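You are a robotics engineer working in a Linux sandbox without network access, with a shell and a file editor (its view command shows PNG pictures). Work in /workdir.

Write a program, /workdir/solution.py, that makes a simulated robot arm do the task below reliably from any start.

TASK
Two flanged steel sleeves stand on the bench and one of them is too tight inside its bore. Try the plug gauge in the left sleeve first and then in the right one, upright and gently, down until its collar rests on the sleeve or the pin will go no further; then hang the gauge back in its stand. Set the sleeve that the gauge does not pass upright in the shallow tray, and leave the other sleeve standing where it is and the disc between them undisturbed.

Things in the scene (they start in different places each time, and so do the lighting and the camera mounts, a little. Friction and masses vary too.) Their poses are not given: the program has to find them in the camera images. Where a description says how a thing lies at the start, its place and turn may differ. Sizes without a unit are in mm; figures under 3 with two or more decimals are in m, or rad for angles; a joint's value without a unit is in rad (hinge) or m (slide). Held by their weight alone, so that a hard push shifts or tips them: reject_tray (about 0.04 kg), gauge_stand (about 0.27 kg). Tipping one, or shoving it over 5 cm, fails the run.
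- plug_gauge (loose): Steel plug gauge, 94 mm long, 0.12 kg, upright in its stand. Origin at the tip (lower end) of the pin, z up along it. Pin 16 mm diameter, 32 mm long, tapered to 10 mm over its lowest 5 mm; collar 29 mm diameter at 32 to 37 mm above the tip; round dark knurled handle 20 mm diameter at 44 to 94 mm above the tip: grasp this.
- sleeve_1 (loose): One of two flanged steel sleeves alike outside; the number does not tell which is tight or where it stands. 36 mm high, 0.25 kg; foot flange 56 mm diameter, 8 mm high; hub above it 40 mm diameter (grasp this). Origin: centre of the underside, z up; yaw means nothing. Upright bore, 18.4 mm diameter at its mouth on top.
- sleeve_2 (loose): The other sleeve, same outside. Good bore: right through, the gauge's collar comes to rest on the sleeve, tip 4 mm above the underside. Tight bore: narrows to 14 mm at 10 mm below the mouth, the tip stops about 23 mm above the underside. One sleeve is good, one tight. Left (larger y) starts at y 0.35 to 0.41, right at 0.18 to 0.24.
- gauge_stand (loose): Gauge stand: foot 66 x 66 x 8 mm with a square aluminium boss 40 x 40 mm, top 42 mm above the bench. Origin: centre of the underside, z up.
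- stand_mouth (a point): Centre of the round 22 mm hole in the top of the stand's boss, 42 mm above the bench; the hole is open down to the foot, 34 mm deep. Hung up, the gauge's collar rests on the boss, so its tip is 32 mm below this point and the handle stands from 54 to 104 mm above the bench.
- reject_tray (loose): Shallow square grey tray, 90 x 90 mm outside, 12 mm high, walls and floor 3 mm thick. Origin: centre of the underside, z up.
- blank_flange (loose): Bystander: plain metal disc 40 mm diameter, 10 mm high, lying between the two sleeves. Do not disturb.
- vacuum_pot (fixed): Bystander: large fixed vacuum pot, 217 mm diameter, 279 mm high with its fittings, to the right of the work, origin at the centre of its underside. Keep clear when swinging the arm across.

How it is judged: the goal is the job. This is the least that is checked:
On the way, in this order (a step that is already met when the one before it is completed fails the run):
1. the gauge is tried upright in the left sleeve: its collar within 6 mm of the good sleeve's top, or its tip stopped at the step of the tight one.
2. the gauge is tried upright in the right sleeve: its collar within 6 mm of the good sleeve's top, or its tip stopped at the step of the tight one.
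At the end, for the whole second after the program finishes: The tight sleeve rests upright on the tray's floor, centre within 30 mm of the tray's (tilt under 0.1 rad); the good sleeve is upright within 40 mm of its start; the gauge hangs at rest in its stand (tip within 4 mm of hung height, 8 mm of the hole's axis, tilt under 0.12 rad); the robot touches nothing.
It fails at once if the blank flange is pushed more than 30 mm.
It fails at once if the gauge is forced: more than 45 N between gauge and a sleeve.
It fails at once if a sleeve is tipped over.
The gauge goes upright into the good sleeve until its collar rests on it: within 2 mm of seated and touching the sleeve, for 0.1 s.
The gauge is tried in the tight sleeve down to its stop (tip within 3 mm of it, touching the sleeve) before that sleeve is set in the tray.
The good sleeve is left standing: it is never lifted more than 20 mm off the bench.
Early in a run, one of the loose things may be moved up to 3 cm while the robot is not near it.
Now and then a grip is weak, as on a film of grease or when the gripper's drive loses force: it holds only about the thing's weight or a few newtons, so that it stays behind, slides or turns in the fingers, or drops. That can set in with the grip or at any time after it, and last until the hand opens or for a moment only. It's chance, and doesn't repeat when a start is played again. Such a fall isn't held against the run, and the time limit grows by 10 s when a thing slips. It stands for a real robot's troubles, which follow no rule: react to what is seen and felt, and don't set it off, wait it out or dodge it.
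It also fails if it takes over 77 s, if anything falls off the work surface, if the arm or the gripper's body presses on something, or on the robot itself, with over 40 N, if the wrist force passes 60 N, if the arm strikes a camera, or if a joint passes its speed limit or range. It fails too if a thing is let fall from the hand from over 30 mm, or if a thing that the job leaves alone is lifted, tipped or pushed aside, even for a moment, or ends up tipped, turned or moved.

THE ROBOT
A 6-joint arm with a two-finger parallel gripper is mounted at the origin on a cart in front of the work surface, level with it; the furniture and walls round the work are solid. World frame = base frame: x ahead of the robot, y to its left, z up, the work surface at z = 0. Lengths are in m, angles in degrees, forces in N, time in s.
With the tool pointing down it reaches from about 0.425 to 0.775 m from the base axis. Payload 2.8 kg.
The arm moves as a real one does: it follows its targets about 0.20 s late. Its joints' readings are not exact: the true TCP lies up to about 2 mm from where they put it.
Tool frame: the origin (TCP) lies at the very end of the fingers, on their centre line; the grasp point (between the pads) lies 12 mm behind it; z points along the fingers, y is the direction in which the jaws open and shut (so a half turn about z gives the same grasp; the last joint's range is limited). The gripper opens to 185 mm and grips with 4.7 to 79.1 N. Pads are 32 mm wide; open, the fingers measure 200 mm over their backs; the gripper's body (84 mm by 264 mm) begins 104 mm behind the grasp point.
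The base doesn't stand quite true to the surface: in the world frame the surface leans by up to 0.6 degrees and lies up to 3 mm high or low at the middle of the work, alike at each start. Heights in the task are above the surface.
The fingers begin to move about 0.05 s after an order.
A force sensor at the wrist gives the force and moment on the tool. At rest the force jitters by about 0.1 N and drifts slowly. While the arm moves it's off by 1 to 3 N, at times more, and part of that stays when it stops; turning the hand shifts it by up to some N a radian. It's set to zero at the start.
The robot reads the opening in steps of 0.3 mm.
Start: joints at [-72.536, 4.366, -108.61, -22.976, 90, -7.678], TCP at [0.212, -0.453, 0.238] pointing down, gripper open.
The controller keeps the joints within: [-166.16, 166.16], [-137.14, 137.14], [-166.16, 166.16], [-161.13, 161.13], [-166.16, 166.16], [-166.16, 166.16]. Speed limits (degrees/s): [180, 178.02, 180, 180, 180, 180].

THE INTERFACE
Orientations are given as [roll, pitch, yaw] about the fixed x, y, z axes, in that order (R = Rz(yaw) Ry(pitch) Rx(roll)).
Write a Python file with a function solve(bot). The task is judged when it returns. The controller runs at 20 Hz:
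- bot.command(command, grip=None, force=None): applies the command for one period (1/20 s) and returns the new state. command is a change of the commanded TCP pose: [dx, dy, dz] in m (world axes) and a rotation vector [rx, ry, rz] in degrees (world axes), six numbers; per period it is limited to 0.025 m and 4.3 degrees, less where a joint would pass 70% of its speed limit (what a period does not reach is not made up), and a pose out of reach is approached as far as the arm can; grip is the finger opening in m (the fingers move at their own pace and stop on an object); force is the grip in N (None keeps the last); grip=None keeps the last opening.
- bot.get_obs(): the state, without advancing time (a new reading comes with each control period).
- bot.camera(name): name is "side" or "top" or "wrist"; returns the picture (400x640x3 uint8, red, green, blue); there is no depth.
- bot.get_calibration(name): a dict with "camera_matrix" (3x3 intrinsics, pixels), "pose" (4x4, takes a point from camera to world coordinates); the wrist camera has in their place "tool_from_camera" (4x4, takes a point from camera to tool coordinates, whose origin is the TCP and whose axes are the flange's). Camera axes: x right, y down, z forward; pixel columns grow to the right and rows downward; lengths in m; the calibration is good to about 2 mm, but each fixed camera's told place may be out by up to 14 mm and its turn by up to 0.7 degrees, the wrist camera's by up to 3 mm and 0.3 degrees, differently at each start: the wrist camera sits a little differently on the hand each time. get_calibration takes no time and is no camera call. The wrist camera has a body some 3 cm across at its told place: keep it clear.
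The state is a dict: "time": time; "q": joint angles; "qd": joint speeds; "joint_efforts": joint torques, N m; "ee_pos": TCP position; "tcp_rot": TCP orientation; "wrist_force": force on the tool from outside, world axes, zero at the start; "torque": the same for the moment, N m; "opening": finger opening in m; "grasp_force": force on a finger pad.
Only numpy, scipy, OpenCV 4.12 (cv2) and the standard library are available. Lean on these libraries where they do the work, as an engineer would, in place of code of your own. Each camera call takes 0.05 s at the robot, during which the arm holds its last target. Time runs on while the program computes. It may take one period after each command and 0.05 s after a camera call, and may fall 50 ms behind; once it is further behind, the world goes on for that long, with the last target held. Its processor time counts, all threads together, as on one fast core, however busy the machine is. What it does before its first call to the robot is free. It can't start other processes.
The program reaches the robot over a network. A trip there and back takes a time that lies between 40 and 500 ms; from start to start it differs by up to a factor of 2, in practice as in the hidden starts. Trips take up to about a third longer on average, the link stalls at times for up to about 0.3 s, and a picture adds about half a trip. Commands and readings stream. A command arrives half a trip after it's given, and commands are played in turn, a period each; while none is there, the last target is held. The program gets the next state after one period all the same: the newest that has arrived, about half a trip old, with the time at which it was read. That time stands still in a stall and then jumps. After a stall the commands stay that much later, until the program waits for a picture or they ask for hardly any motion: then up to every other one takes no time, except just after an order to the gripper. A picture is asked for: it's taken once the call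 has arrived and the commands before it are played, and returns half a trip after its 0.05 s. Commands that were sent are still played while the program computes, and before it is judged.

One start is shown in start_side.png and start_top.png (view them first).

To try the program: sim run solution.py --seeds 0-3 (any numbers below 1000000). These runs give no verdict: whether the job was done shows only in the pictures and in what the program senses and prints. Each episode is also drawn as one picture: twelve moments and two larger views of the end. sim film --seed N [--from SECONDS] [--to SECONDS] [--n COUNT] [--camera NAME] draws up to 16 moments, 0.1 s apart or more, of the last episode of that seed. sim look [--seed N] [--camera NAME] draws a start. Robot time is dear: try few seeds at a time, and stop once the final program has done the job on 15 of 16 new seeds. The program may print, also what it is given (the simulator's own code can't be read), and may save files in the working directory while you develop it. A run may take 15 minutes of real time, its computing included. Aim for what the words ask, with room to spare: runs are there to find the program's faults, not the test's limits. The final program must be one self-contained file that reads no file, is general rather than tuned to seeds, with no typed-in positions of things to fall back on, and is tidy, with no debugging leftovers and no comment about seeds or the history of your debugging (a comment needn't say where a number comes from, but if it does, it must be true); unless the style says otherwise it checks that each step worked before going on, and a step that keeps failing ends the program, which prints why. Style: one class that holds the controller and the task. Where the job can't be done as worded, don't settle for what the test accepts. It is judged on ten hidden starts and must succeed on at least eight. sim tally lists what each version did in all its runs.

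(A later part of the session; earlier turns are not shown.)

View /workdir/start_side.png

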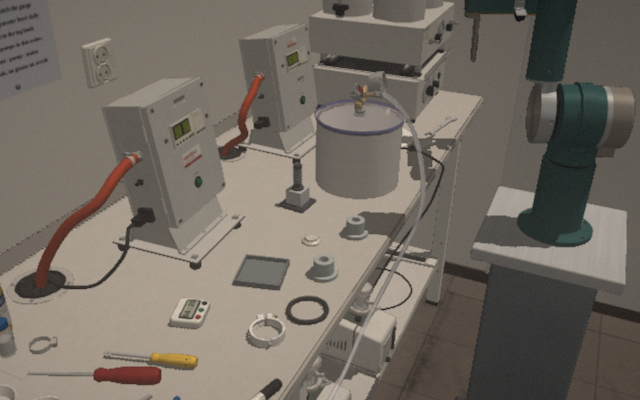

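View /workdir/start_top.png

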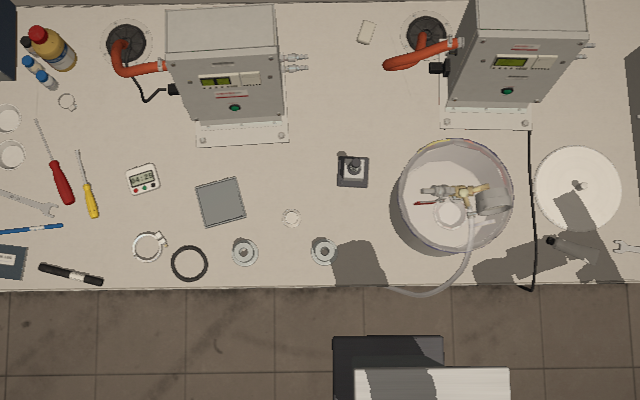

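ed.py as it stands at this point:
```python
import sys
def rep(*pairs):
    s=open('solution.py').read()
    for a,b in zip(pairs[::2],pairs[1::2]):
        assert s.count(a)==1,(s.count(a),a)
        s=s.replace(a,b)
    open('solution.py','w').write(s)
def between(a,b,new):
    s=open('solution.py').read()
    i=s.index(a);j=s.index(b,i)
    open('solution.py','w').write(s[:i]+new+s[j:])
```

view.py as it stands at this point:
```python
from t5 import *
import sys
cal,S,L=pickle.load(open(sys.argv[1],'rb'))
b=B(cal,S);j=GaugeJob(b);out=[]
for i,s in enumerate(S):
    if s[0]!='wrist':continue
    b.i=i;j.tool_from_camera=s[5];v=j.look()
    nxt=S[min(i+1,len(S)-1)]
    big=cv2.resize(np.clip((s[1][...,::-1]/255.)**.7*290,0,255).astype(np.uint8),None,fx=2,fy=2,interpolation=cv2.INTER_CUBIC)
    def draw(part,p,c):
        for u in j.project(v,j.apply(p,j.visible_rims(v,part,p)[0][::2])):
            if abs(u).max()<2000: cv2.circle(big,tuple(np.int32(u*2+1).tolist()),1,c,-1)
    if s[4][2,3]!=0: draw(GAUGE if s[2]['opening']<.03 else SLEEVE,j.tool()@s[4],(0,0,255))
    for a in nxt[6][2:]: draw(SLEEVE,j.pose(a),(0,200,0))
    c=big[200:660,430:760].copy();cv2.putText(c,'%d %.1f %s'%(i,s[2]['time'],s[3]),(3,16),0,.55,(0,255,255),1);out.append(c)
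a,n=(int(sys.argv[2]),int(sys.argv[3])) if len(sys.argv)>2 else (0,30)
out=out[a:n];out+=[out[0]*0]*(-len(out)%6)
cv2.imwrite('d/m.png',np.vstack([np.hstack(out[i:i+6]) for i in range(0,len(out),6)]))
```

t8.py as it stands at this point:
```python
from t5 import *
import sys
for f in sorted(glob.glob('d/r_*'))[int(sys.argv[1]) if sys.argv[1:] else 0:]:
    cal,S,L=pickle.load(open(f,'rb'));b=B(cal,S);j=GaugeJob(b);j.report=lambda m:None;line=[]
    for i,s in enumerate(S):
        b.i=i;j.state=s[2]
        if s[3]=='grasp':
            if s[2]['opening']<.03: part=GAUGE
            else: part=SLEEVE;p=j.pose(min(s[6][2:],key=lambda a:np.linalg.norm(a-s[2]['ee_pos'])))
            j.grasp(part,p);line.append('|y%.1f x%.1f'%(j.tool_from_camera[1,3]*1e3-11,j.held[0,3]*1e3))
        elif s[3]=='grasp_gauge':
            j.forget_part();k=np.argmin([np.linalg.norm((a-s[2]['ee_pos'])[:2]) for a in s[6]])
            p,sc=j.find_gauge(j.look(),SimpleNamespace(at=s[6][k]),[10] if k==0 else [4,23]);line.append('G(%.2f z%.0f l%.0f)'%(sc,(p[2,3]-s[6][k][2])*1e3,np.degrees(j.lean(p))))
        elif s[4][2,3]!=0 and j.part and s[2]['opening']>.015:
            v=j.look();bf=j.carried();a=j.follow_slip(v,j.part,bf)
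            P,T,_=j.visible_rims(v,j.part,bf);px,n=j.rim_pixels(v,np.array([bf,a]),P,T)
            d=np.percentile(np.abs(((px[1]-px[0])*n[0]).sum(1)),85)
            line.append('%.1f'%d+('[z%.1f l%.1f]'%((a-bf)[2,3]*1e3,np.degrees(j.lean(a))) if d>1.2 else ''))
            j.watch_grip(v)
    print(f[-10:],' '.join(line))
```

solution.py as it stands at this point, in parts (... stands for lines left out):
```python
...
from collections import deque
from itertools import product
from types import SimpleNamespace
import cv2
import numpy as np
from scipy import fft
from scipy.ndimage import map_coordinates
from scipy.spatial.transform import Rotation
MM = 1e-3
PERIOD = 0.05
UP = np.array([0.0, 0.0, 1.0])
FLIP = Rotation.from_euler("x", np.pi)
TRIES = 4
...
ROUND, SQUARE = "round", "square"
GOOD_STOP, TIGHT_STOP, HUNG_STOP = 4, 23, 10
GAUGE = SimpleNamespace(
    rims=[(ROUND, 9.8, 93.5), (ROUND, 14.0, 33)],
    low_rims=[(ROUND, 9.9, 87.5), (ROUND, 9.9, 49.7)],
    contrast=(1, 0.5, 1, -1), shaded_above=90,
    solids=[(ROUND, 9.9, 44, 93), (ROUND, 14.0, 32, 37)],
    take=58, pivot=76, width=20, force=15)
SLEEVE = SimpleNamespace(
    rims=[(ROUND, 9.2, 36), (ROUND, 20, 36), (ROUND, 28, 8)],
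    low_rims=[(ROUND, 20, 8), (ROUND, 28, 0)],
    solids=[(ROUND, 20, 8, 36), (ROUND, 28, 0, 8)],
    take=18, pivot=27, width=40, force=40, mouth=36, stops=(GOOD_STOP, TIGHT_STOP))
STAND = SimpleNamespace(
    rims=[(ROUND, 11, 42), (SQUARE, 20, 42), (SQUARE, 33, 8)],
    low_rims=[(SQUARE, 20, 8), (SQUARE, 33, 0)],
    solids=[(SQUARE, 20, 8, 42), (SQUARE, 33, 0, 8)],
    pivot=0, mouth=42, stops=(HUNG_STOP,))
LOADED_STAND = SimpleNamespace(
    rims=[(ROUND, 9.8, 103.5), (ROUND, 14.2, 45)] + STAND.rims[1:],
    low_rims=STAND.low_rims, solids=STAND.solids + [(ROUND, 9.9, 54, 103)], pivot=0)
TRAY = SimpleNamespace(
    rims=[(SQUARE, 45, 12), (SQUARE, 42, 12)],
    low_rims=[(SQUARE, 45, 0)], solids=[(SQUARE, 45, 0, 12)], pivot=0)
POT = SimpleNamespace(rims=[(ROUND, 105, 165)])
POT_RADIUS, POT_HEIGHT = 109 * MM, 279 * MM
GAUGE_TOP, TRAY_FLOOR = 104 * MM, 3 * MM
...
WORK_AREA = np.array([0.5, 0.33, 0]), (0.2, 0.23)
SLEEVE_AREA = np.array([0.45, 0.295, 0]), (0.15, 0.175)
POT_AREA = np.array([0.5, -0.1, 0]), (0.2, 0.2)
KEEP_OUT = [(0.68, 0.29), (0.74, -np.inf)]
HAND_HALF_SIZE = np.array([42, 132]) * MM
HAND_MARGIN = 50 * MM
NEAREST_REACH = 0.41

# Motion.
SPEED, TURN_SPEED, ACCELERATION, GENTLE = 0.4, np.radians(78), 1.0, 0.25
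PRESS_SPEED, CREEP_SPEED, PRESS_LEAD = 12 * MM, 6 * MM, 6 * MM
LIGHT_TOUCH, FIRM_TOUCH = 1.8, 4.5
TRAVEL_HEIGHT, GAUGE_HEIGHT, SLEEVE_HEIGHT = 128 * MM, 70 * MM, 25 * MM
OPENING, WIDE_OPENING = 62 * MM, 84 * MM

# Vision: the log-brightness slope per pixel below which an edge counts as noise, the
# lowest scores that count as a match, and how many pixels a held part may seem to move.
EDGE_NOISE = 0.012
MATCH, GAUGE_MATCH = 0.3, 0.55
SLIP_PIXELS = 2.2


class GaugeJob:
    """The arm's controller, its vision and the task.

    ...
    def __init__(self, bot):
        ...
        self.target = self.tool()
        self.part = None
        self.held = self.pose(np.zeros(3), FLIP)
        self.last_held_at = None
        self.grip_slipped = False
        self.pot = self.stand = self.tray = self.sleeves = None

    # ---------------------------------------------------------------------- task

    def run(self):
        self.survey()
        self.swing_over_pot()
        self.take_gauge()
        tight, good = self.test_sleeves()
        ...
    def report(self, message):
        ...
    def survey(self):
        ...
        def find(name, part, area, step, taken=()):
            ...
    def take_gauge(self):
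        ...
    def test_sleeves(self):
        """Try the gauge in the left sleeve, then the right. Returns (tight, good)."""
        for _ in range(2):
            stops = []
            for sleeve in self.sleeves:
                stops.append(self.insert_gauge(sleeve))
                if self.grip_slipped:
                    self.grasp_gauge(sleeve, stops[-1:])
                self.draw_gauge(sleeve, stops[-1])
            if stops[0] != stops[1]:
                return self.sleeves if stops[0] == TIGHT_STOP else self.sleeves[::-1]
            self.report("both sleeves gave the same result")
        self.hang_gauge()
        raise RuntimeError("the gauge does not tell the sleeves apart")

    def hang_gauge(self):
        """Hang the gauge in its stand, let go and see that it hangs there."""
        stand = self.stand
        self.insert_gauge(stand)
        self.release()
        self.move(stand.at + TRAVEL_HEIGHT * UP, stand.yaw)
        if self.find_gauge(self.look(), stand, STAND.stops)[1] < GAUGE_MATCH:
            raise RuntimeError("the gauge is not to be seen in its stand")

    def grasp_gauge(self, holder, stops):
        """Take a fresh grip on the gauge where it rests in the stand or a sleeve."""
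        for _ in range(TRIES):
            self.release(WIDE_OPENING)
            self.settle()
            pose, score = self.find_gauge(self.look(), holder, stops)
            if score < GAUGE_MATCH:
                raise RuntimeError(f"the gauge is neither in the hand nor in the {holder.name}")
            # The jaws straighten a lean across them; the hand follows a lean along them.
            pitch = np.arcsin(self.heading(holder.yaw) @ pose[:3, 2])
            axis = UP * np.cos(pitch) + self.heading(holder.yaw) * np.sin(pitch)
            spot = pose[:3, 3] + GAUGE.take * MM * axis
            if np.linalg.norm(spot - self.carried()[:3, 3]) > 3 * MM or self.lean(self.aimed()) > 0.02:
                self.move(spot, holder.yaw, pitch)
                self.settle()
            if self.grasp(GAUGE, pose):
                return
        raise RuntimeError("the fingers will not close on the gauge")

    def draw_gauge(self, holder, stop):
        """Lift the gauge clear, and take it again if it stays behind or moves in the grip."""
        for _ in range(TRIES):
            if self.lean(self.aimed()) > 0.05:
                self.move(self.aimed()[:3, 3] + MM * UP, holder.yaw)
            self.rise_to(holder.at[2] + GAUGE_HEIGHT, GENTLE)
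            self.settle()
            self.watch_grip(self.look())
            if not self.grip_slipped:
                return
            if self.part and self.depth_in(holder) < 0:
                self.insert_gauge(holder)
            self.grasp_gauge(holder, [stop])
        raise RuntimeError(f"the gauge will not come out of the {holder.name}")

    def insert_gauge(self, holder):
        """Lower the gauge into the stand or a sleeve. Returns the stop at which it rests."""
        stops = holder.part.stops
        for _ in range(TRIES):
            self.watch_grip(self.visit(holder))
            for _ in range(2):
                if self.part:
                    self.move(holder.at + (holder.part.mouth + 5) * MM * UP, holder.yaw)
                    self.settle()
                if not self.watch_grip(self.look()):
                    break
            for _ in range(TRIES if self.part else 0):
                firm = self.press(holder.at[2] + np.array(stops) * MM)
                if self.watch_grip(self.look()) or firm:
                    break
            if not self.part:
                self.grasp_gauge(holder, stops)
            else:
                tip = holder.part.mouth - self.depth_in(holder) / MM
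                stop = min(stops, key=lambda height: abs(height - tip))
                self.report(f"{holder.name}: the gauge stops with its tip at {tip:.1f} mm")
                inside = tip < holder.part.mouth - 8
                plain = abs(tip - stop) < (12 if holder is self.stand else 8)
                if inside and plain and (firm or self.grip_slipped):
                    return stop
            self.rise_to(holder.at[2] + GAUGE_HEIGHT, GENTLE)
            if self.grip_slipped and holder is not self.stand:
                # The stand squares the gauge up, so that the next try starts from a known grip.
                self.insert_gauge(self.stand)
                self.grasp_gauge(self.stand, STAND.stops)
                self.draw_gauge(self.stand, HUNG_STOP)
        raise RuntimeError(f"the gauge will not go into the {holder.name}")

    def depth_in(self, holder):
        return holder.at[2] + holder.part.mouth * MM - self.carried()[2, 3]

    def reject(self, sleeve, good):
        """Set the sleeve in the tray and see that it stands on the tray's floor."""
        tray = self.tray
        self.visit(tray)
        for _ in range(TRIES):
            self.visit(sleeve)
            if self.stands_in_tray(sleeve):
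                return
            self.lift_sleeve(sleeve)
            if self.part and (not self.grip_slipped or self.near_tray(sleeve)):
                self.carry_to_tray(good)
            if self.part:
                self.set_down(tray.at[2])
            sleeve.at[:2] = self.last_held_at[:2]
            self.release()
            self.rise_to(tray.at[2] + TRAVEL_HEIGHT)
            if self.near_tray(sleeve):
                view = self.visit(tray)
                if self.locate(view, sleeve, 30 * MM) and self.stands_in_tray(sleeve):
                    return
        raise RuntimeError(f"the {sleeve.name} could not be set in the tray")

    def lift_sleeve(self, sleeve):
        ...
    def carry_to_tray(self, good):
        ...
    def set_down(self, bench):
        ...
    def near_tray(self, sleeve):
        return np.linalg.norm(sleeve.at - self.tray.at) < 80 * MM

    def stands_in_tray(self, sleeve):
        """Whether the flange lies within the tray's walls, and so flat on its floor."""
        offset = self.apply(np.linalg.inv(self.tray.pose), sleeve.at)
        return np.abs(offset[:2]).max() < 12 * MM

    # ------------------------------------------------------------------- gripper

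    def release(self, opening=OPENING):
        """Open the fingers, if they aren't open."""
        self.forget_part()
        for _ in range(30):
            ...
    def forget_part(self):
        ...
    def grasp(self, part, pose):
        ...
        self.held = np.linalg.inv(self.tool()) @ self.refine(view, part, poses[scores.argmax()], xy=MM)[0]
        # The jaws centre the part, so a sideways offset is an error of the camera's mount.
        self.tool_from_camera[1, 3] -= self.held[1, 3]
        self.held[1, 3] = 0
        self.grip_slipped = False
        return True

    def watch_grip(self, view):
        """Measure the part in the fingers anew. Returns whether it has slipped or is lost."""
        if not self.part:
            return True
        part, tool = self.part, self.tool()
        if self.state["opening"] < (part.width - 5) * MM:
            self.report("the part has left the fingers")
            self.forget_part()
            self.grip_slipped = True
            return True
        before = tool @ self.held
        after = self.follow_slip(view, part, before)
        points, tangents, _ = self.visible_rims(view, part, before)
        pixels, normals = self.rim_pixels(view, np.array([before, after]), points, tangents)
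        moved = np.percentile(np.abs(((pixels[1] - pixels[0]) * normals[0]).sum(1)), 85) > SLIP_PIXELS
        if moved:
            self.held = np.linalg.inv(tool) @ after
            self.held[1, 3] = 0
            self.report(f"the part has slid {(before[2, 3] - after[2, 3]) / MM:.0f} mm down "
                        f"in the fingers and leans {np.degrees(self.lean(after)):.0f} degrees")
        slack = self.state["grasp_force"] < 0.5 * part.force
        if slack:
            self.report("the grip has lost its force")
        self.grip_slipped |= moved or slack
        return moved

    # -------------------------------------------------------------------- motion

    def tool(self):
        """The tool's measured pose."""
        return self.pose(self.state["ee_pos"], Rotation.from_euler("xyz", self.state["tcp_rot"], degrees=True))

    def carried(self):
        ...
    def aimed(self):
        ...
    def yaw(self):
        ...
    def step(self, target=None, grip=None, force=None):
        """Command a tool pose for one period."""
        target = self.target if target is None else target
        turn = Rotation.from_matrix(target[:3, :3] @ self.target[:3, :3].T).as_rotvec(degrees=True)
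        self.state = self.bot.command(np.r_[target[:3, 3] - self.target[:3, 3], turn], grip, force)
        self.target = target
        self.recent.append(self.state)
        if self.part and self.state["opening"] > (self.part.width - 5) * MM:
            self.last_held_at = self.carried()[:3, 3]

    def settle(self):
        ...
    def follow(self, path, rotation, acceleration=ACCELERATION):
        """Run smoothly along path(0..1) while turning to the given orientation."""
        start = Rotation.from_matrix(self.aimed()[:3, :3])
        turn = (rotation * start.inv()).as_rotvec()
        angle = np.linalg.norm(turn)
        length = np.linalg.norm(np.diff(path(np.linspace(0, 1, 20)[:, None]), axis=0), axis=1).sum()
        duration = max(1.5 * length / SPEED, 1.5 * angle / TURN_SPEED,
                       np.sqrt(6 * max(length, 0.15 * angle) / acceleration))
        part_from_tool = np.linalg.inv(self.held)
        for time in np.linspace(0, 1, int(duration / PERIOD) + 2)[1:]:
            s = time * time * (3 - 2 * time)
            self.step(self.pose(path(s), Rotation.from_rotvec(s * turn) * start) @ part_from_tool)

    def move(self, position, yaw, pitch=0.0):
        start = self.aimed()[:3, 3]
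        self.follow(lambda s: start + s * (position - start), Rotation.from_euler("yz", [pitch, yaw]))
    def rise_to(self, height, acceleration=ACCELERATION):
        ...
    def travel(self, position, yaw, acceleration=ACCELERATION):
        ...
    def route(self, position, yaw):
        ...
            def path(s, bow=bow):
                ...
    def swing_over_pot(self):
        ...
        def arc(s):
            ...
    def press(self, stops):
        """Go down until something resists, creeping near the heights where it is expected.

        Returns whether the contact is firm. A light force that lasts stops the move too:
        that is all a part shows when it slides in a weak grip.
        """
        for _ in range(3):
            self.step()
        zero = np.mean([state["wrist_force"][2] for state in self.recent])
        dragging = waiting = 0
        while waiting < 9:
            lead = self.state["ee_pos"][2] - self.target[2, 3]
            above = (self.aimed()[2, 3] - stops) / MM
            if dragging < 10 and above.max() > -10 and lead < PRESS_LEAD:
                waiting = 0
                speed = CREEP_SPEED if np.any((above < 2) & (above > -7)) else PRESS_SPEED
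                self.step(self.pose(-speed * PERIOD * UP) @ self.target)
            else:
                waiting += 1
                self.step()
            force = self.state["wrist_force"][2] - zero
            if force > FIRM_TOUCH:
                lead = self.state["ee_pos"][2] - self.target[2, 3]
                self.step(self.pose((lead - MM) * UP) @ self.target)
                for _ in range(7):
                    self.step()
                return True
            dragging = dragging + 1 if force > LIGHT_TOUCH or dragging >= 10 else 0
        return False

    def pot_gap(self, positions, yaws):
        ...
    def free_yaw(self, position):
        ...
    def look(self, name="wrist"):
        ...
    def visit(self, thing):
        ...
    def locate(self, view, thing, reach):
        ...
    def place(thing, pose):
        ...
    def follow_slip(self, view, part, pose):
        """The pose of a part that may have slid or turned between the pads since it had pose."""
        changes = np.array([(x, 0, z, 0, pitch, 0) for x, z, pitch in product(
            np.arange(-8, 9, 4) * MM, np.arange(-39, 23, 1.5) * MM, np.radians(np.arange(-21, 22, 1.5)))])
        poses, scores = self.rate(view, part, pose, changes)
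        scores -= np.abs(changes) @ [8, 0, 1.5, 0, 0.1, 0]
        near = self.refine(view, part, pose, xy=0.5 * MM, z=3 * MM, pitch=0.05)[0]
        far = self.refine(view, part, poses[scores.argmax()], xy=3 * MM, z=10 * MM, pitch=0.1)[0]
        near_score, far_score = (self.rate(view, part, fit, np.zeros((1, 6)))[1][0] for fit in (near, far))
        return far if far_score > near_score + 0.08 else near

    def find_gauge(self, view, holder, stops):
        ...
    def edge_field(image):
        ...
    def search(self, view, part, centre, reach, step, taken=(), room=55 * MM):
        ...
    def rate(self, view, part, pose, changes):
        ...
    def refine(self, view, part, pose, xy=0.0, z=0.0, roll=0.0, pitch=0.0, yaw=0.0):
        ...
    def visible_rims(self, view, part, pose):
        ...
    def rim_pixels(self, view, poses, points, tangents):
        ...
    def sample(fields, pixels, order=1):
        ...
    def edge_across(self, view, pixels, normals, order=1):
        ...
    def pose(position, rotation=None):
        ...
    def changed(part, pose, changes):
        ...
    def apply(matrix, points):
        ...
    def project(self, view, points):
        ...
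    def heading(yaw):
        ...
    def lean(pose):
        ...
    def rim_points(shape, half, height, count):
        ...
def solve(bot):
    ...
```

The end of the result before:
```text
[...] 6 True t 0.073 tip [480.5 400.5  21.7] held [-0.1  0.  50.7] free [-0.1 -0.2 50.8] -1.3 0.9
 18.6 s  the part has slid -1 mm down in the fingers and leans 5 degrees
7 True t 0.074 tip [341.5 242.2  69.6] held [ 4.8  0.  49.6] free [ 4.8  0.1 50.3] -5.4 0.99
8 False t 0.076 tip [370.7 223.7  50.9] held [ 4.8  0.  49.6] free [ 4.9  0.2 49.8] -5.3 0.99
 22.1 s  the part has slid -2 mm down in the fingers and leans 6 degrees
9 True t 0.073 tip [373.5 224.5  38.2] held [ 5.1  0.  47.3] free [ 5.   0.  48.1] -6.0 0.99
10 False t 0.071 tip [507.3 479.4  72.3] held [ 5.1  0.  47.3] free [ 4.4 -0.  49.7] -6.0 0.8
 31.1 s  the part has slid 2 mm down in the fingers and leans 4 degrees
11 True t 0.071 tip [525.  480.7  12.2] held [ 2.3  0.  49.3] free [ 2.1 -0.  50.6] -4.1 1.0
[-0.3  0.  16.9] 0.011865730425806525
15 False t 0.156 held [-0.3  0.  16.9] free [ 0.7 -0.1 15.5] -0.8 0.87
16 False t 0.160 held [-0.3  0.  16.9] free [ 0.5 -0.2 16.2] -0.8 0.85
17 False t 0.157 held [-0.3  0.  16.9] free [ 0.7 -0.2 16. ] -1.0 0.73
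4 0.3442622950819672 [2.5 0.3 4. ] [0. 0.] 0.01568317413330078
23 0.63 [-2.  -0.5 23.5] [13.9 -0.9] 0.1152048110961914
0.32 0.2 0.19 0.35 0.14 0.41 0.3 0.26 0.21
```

```bash
cd /workdir; python3 - <<'E'
from ed import *
rep('0.3, 0.55','0.3, 0.5','''            stops = []
            for sleeve in self.sleeves:
                stops.append(self.insert_gauge(sleeve))
                if self.grip_slipped:
                    self.grasp_gauge(sleeve, stops[-1:])
                self.draw_gauge(sleeve, stops[-1])
''','''            stops = [self.test_sleeve(sleeve) for sleeve in self.sleeves]
''','''    def hang_gauge(self):''','''    def test_sleeve(self, sleeve):
        """Put the gauge in a sleeve and draw it out again. Returns the stop that it met."""
        stop = self.insert_gauge(sleeve)
        if self.grip_slipped:
            stop = self.grasp_gauge(sleeve, SLEEVE.stops)
            self.settle()
            self.press(sleeve.at[2] + np.array([stop]) * MM)
            self.report(f"{sleeve.name}: with a fresh grip, the tip stops at {self.tip_height(sleeve):.1f} mm")
        self.draw_gauge(sleeve, stop)
        return stop

    def hang_gauge(self):''','''            if self.lean(self.aimed()) > 0.05:
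                self.move(self.aimed()[:3, 3] + MM * UP, holder.yaw)
''','','''            if self.grasp(GAUGE, pose):
                return
''','''            if self.grasp(GAUGE, pose):
                stop = min(stops, key=lambda height: abs(height - self.tip_height(holder)))
                if self.lean(self.aimed()) > 0.02:
                    self.move(self.aimed()[:3, 3] + MM * UP, holder.yaw)
                return stop
''','''"""Take a fresh grip on the gauge where it rests in the stand or a sleeve."""''','''"""Grip the gauge afresh where it rests and set it upright. Returns the stop it is on."""''',
'if self.part and self.depth_in(holder) < 0:','if self.part and self.tip_height(holder) > holder.part.mouth - 8:')
between('    def insert_gauge','    def reject','''    def insert_gauge(self, holder):
        """Lower the gauge into the stand or a sleeve until it goes no further.

        Returns the stop that it met, or None if it slipped on the way and lies there loosely.
        """
        stops = holder.part.stops
        for _ in range(TRIES):
            self.watch_grip(self.visit(holder))
            for _ in range(2):
                if self.part:
                    self.move(holder.at + (holder.part.mouth + 5) * MM * UP, holder.yaw)
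                    self.settle()
                if not self.part or not self.watch_grip(self.look()):
                    break
            for _ in range(TRIES if self.part else 0):
                firm = self.press(holder.at[2] + np.array(stops) * MM)
                if self.watch_grip(self.look()) or firm:
                    break
            if not self.part:
                return None
            tip = self.tip_height(holder)
            stop = min(stops, key=lambda height: abs(height - tip))
            self.report(f"{holder.name}: the gauge stops with its tip at {tip:.1f} mm")
            if tip < holder.part.mouth - 8:
                if self.grip_slipped:
                    return None
                if firm and abs(tip - stop) < 8:
                    return stop
            self.rise_to(holder.at[2] + GAUGE_HEIGHT, GENTLE)
            if self.grip_slipped and holder is not self.stand:
                # The stand squares the gauge up, so that the next try starts from a known grip.
                self.insert_gauge(self.stand)
                self.grasp_gauge(self.stand, STAND.stops)
                self.draw_gauge(self.stand, HUNG_STOP)
        raise RuntimeError(f"the gauge will not go into the {holder.name}")

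    def tip_height(self, holder):
        """Height of the held gauge's tip above the holder's underside, in mm."""
        return (self.carried()[2, 3] - holder.at[2]) / MM

''')
E
(cat solution.py devtail.py inj.py; echo "FAULT=['hover','carry']") > devA.py;sim run devA.py --seeds 11-12
```

```text
seed 11: stopped at 20.82 s: the arm or the gripper's body pressed on something with over 40 N (arm wrist2 on controller_a_c1) (20.82 s, 0.37 s of it while the program computed)
  peaks (forces smoothed over 0.04 s; joint_speed as a share of its limit): {'wrist_N': 11.66, 'joint_speed': 0.66}
  printed:
     16.1 s  INJECT hover
     17.5 s  the part has slid -16 mm down in the fingers and leans 19 degrees
     17.5 s  left sleeve: the gauge stops with its tip at 55.2 mm
     20.0 s  the part has slid -3 mm down in the fingers and leans 20 degrees
    d/r_1799218977193.pkl
seed 12: stopped at 17.40 s: the force at the wrist passed 60 N (17.4 s, 0.64 s of it while the program computed)
  peaks (forces smoothed over 0.04 s; joint_speed as a share of its limit): {'wrist_N': 60.46, 'joint_speed': 0.34}
  printed:
     14.1 s  INJECT hover
     15.6 s  the part has left the fingers
    d/r_1799218958788.pkl
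seed 11 drawn, picture: /workdir/pics/film_23_11.png
seed 12 drawn, picture: /workdir/pics/film_23_12.png
2 run
```

```bash
cd /workdir; python3 view.py d/r_1799218958788.pkl 3 12; cp d/m.png d/m1.png; python3 view.py d/r_1799218977193.pkl 6 12;  python3 -c "
import cv2,numpy as np
cv2.imwrite('d/m.png',np.vstack([cv2.imread('d/m.png'),cv2.imread('d/m1.png')]))"; sim film --seed 12 --from 14 --to 17.4 --n 12 --camera wrist
```

View /workdir/d/m.png

View /workdir/pics/film_23_11.png

```text
picture: /workdir/pics/part_1_12.png
```

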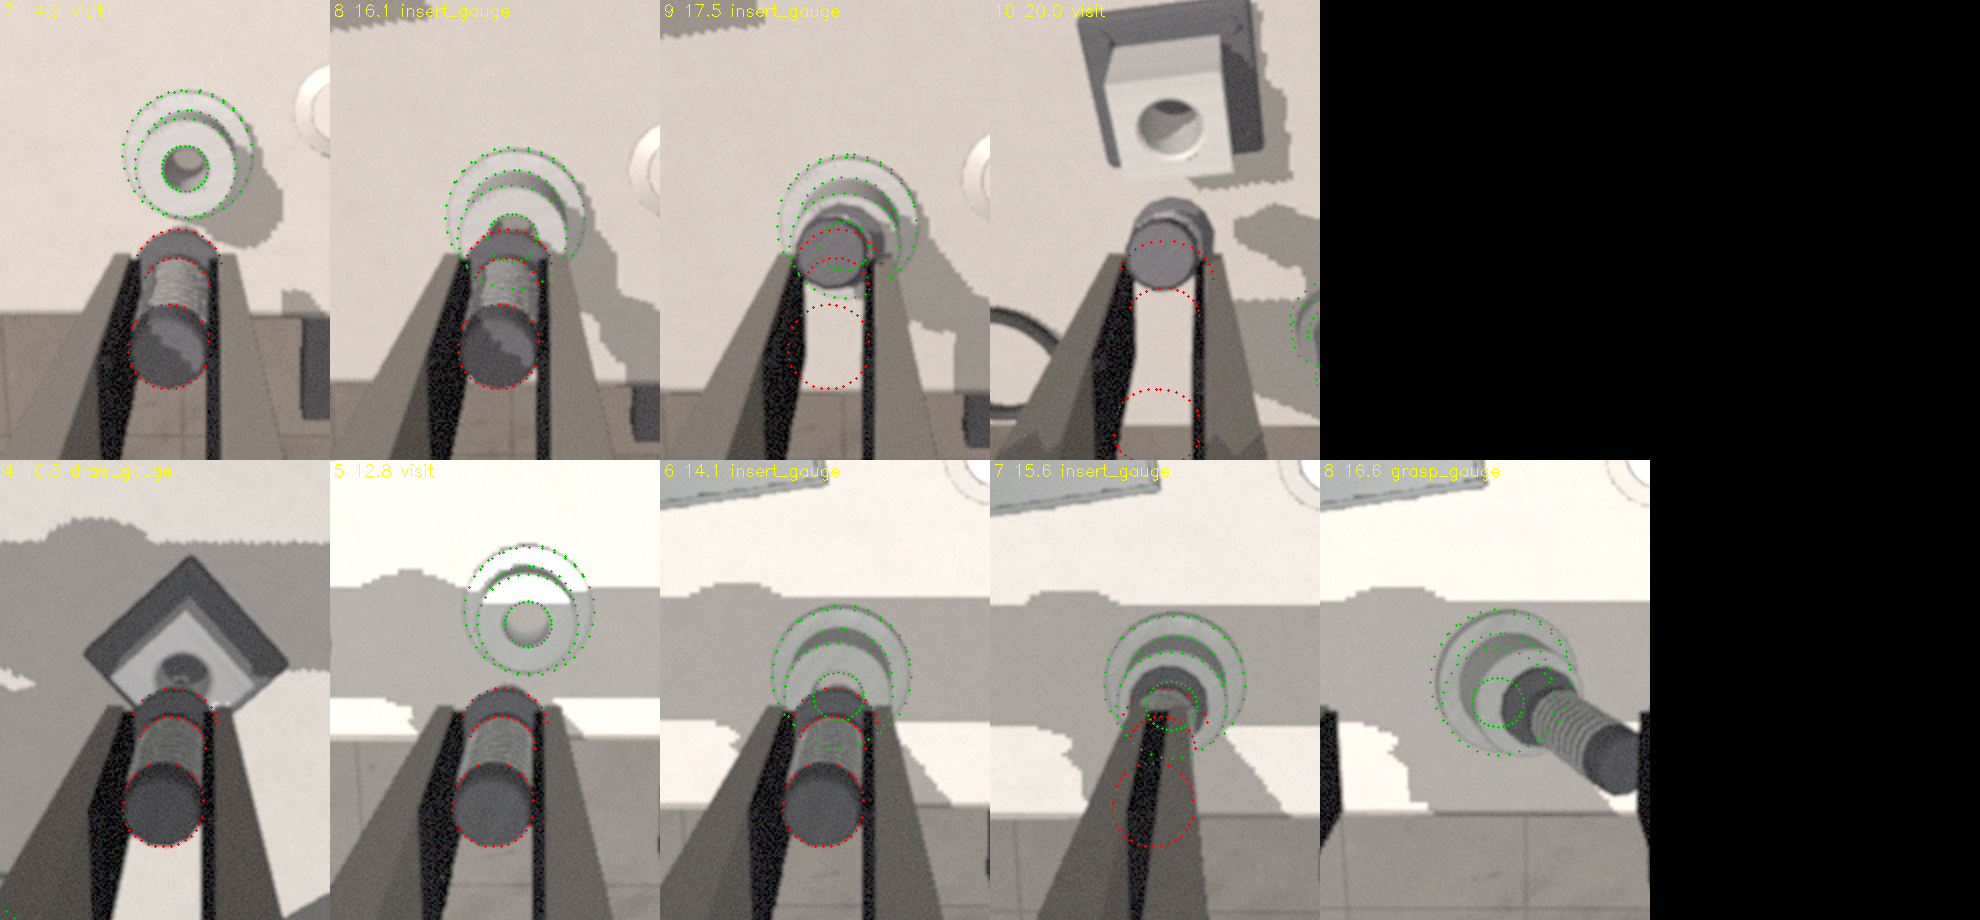

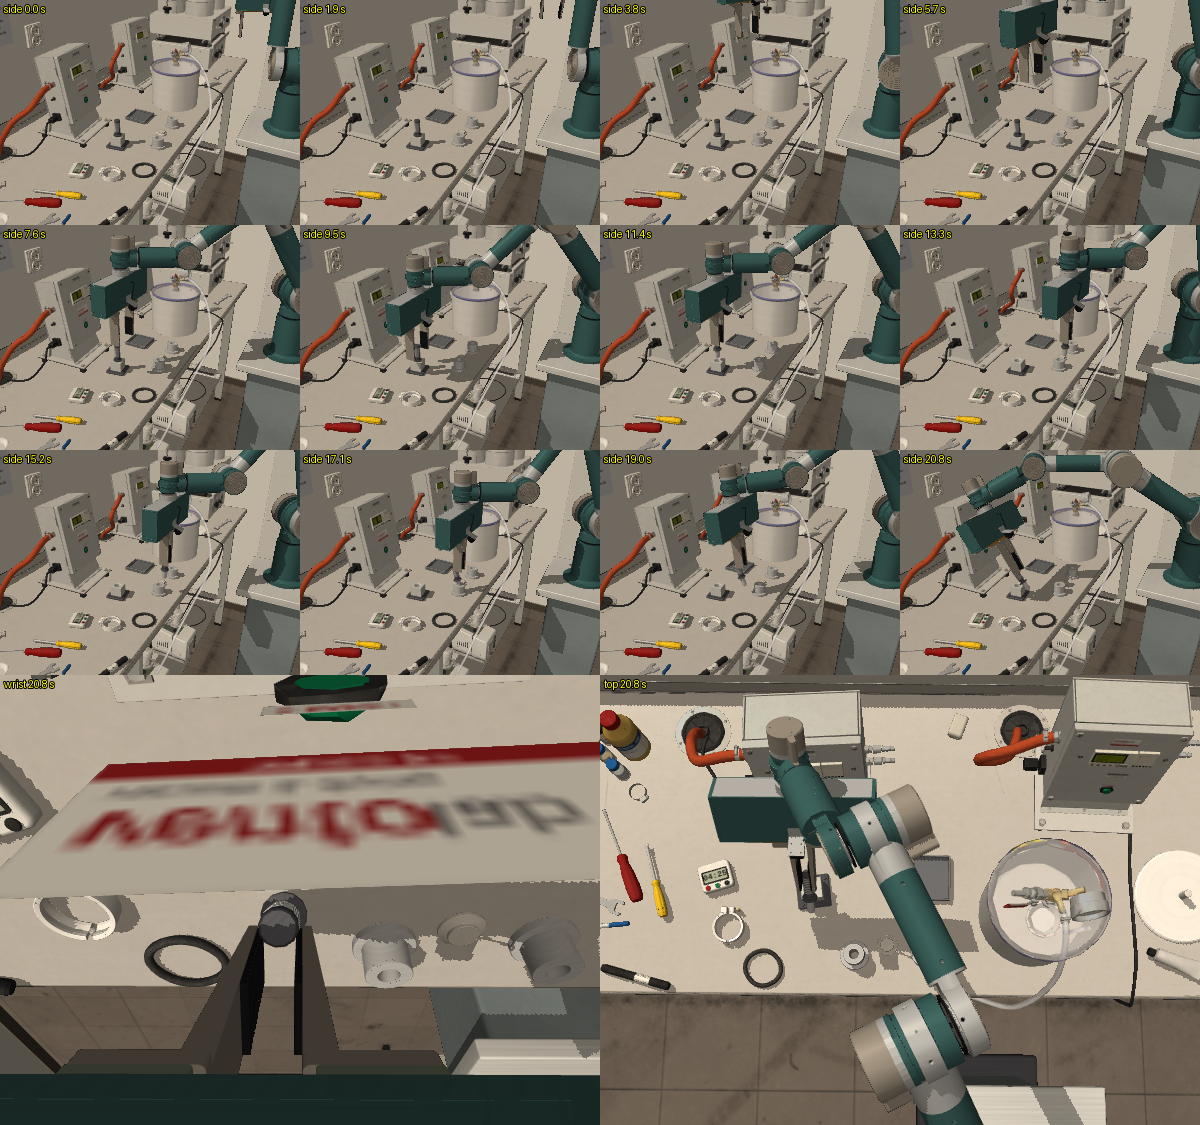

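```bash
cd /workdir; python3 - <<'E'
from ed import *
between('    def watch_grip','    # ---------------------------------------------------------------'+'----- motion','''    def holding(self):
        return self.part is not None and self.state["opening"] > (self.part.width - 5) * MM

    def watch_grip(self, view, holder=None):
        """Measure the part in the fingers anew. Returns whether it has slipped or is lost.

        holder is the stand or sleeve that the gauge may have dropped into.
        """
        if not self.holding():
            self.lose_part("the part has left the fingers")
            return True
        part, before = self.part, self.carried()
        if self.state["grasp_force"] < 0.5 * part.force:
            self.report("the grip has lost its force")
            self.grip_slipped = True
        after, score = self.follow_slip(view, part, before)
        held = np.linalg.inv(self.tool()) @ after
        points, tangents, _ = self.visible_rims(view, part, before)
        pixels, normals = self.rim_pixels(view, np.array([before, after]), points, tangents)
        moved = np.percentile(np.abs(((pixels[1] - pixels[0]) * normals[0]).sum(1)), 85) > SLIP_PIXELS
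        if score < GAUGE_MATCH and holder and self.find_gauge(view, holder, holder.part.stops)[1] > GAUGE_MATCH:
            self.lose_part(f"the gauge has dropped into the {holder.name}")
            return True
        if moved and score >= GAUGE_MATCH and -held[2, 2] > np.cos(MOST_TILT):
            self.held = held
            self.held[1, 3] = 0
            self.report(f"the part has moved {(after[2, 3] - before[2, 3]) / MM:+.0f} mm along the "
                        f"fingers and leans {np.degrees(self.lean(after)):.0f} degrees")
        elif moved:
            self.report("the part has moved in the fingers, and the picture doesn't show how")
        self.grip_slipped |= moved
        return moved

    def lose_part(self, message):
        """Note that the part is gone, and back off in case the fingers press on it."""
        self.report(message)
        self.grip_slipped = True
        free = self.holding()
        self.forget_part()
        if not free:
            self.rise_to(self.target[2, 3] + 12 * MM)

''')
rep('''        free = self.holding()
        self.forget_part()
        if not free:
''','''        empty = not self.holding()
        self.forget_part()
        if empty:
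''',
'if self.part and self.state["opening"] > (self.part.width - 5) * MM:','if self.holding():',
'''        """The pose of a part that may have slid''','''        """Pose and score of a part that may have slid''',
'pitch=0.05)[0]\n        far','pitch=0.05)\n        far','pitch=0.1)[0]','pitch=0.1)','part, fit, np.zeros','part, fit[0], np.zeros',
'while waiting < 9:','while waiting < 9 and self.holding():',
'''            self.step(self.pose(path(s), Rotation.from_rotvec(s * turn) * start) @ part_from_tool)
''','''            self.step(self.pose(path(s), Rotation.from_rotvec(s * turn) * start) @ part_from_tool)
            if np.linalg.norm(self.state["wrist_force"]) > most_force:
                self.step(self.tool())
                raise RuntimeError("the hand has run into something")
''','''        part_from_tool = np.linalg.inv(self.held)
''','''        part_from_tool = np.linalg.inv(self.held)
        most_force = np.linalg.norm(self.state["wrist_force"]) + KNOCK
''','LIGHT_TOUCH, FIRM_TOUCH = 1.8, 4.5','LIGHT_TOUCH, FIRM_TOUCH, KNOCK = 1.8, 4.5, 22.0\nMOST_TILT = np.radians(16)',
'''            self.settle()
            self.watch_grip(self.look())
            if not self.grip_slipped:''','''            self.settle()
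            self.watch_grip(self.look(), holder)
            if not self.grip_slipped:''','not self.watch_grip(self.look()):','not self.watch_grip(self.look(), holder):','if self.watch_grip(self.look()) or firm','if self.watch_grip(self.look(), holder) or firm',
'''                    self.settle()
                if not self.part or not self.watch_grip(self.look(), holder):
                    break
''','''                    self.settle()
                    if not self.watch_grip(self.look(), holder):
                        break
''')
s=open('solution.py').read().replace('GAUGE_MATCH','CLOSE_MATCH');open('solution.py','w').write(s)
E
sed -i 's/a=j.follow_slip(v,j.part,bf)/a,sc=j.follow_slip(v,j.part,bf)/; s/line.append(.%.1f.%d+/line.append("%.1f\/%d"%(d,sc*100)+/; s/j.watch_grip(v)/j.rise_to=lambda *a:0;j.watch_grip(v,SimpleNamespace(at=s[6][2],part=SLEEVE,name="s"));line.append("" if j.part else "LOST")/' t8.py; python3 t8.py
```

```text
558724.pkl G(0.98 z10 l0) |y0.7 x-0.9 0.5/92  0.4/90  0.5/81  1.3/97[z-0.7 l1.3]  0.4/92  0.2/90  0.3/91  0.5/97  0.3/85  0.7/85  0.5/97  0.7/98  |y1.0 x-0.5 0.4/96  0.5/89 
565768.pkl G(0.93 z10 l0) |y0.2 x-1.1 0.3/94  0.1/91  0.1/91  0.4/97  0.2/87  0.2/90  0.2/88  0.2/81  0.1/88  0.2/87  0.3/81  0.2/84  0.7/98  |y0.2 x-1.7 0.6/90  0.5/96 
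571106.pkl G(0.96 z10 l0) |y1.7 x-0.1 0.3/94  0.3/97  0.2/97  0.6/97  0.2/97  0.2/97  0.2/97  1.6/95[z-0.1 l1.5]  G(1.00 z23 l2) |y1.5 x-2.3 0.2/98  0.3/87  0.5/77  1.4/95[z-1.1 l0.2]  |y1.6 x-1.2 0.5/87  0.3/81 
595806.pkl G(0.96 z10 l0) |y0.0 x0.0 G(0.99 z10 l0) |y0.0 x-0.9 0.2/87  0.2/87  0.1/78  0.6/94  0.3/94  0.3/91  0.4/91  0.6/97  0.2/84  0.2/82  0.2/78  0.7/95  |y0.1 x-1.8 0.4/95  0.4/95 
896926.pkl G(0.97 z10 l0) |y0.3 x-0.6 0.2/94  0.2/92  0.1/97  0.6/95  0.1/97  0.2/91  0.2/90  0.3/94  0.2/95  0.3/88  0.4/94  0.7/97  |y0.3 x-1.4 0.5/87  0.6/77 
900490.pkl G(0.96 z10 l0) |y-0.2 x-0.6 0.7/88  0.3/84  0.3/88  0.3/80  2.0/92[z-1.6 l1.7]  1.1/84  1.1/85  1.0/84  0.8/90  1.1/84  1.1/75  1.2/72[z-1.4 l1.1]  1.0/91  |y-0.2 x-0.6 0.4/94  0.3/91 
909472.pkl G(0.98 z10 l0) |y-0.9 x-0.1 0.3/97  0.3/97  0.2/97  0.5/97  0.3/97  0.2/98  0.2/98  2.4/97[z0.0 l2.2]  G(1.00 z23 l3) |y-0.8 x-3.7 0.2/97  0.5/90  0.3/84  0.6/97  |y-0.7 x-1.0 0.4/83  0.5/82 
915107.pkl G(0.98 z10 l0) |y1.2 x-0.3 0.5/98  0.2/92  0.1/95  0.7/97  0.2/94  0.4/94  0.4/92  0.3/84  0.8/94  0.5/90  0.5/91  0.4/95  0.9/97  |y1.3 x-2.0 0.3/92  0.4/90 
005708.pkl G(1.00 z10 l0) |y3.7 x-0.7 0.4/94  0.3/90  0.2/90  0.3/85  0.2/88  1.0/97  0.2/84  0.2/84  0.9/92  0.3/90  0.2/90  1.0/91  0.2/90  0.2/90  1.1/97 
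038144.pkl G(0.98 z10 l0) |y1.4 x-0.9 0.2/97  0.2/90  0.3/85  0.5/95  0.2/85  0.3/80  0.2/85  0.3/77  1.6/81[z0.5 l1.4]  0.1/91  0.3/85  0.3/91  0.5/95  |y1.5 x-1.6 0.6/94  0.7/86 
039586.pkl G(0.93 z10 l0) |y1.4 x-1.5 0.4/87  0.3/90  0.4/90  0.2/82  1.1/91  0.3/82  0.6/90  0.5/91  0.5/91  0.3/97  0.5/91  0.3/78  0.7/78  0.3/97  |y1.4 x-1.0 0.5/90  0.5/90 
056757.pkl G(0.98 z10 l0) |y0.5 x-1.0 0.3/90  0.1/97  0.1/94  0.7/97  0.1/95  0.1/95  0.1/97  1.3/97[z-0.4 l1.2]  0.1/97  0.1/94  0.1/92  0.5/97  |y0.5 x-1.0 |y0.7 x-0.8 0.6/84  0.6/82 
439301.pkl G(0.98 z10 l0) |y-0.2 x-0.6 0.6/87  0.3/85  0.3/88  0.3/85  20.1/98[z-22.8 l4.0]  G(0.63 z23 l14)
614872.pkl G(0.96 z10 l0) |y1.2 x-0.3 0.5/98  0.2/92  0.1/95  0.7/97  0.2/92  0.4/95  0.4/92  0.2/84  0.7/95  G(0.93 z23 l2) |y1.1 x-1.9 0.8/94  0.8/92  0.8/94  1.1/95  |y1.3 x-2.0 0.4/92  |y4.1 x-2.5 0.2/54  0.3/46 
739973.pkl G(0.99 z10 l0) |y3.7 x-0.7 0.4/95  0.3/90  0.2/90  0.3/84  1.2/97  0.2/95  0.3/87  0.2/87  0.5/97  0.3/78  0.4/85  0.4/90  0.7/97  |y3.9 x-0.6 0.3/93  0.5/86 
958788.pkl G(0.97 z10 l0) |y1.2 x-0.3 0.4/98  0.2/92  0.1/95  G(0.63 z23 l17)
977193.pkl G(0.97 z10 l0) |y-0.1 x-0.8 0.5/87  0.3/87  0.3/90  0.3/80  38.4/34[z16.2 l19.1]  43.6/82[z-16.3 l34.1]
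```

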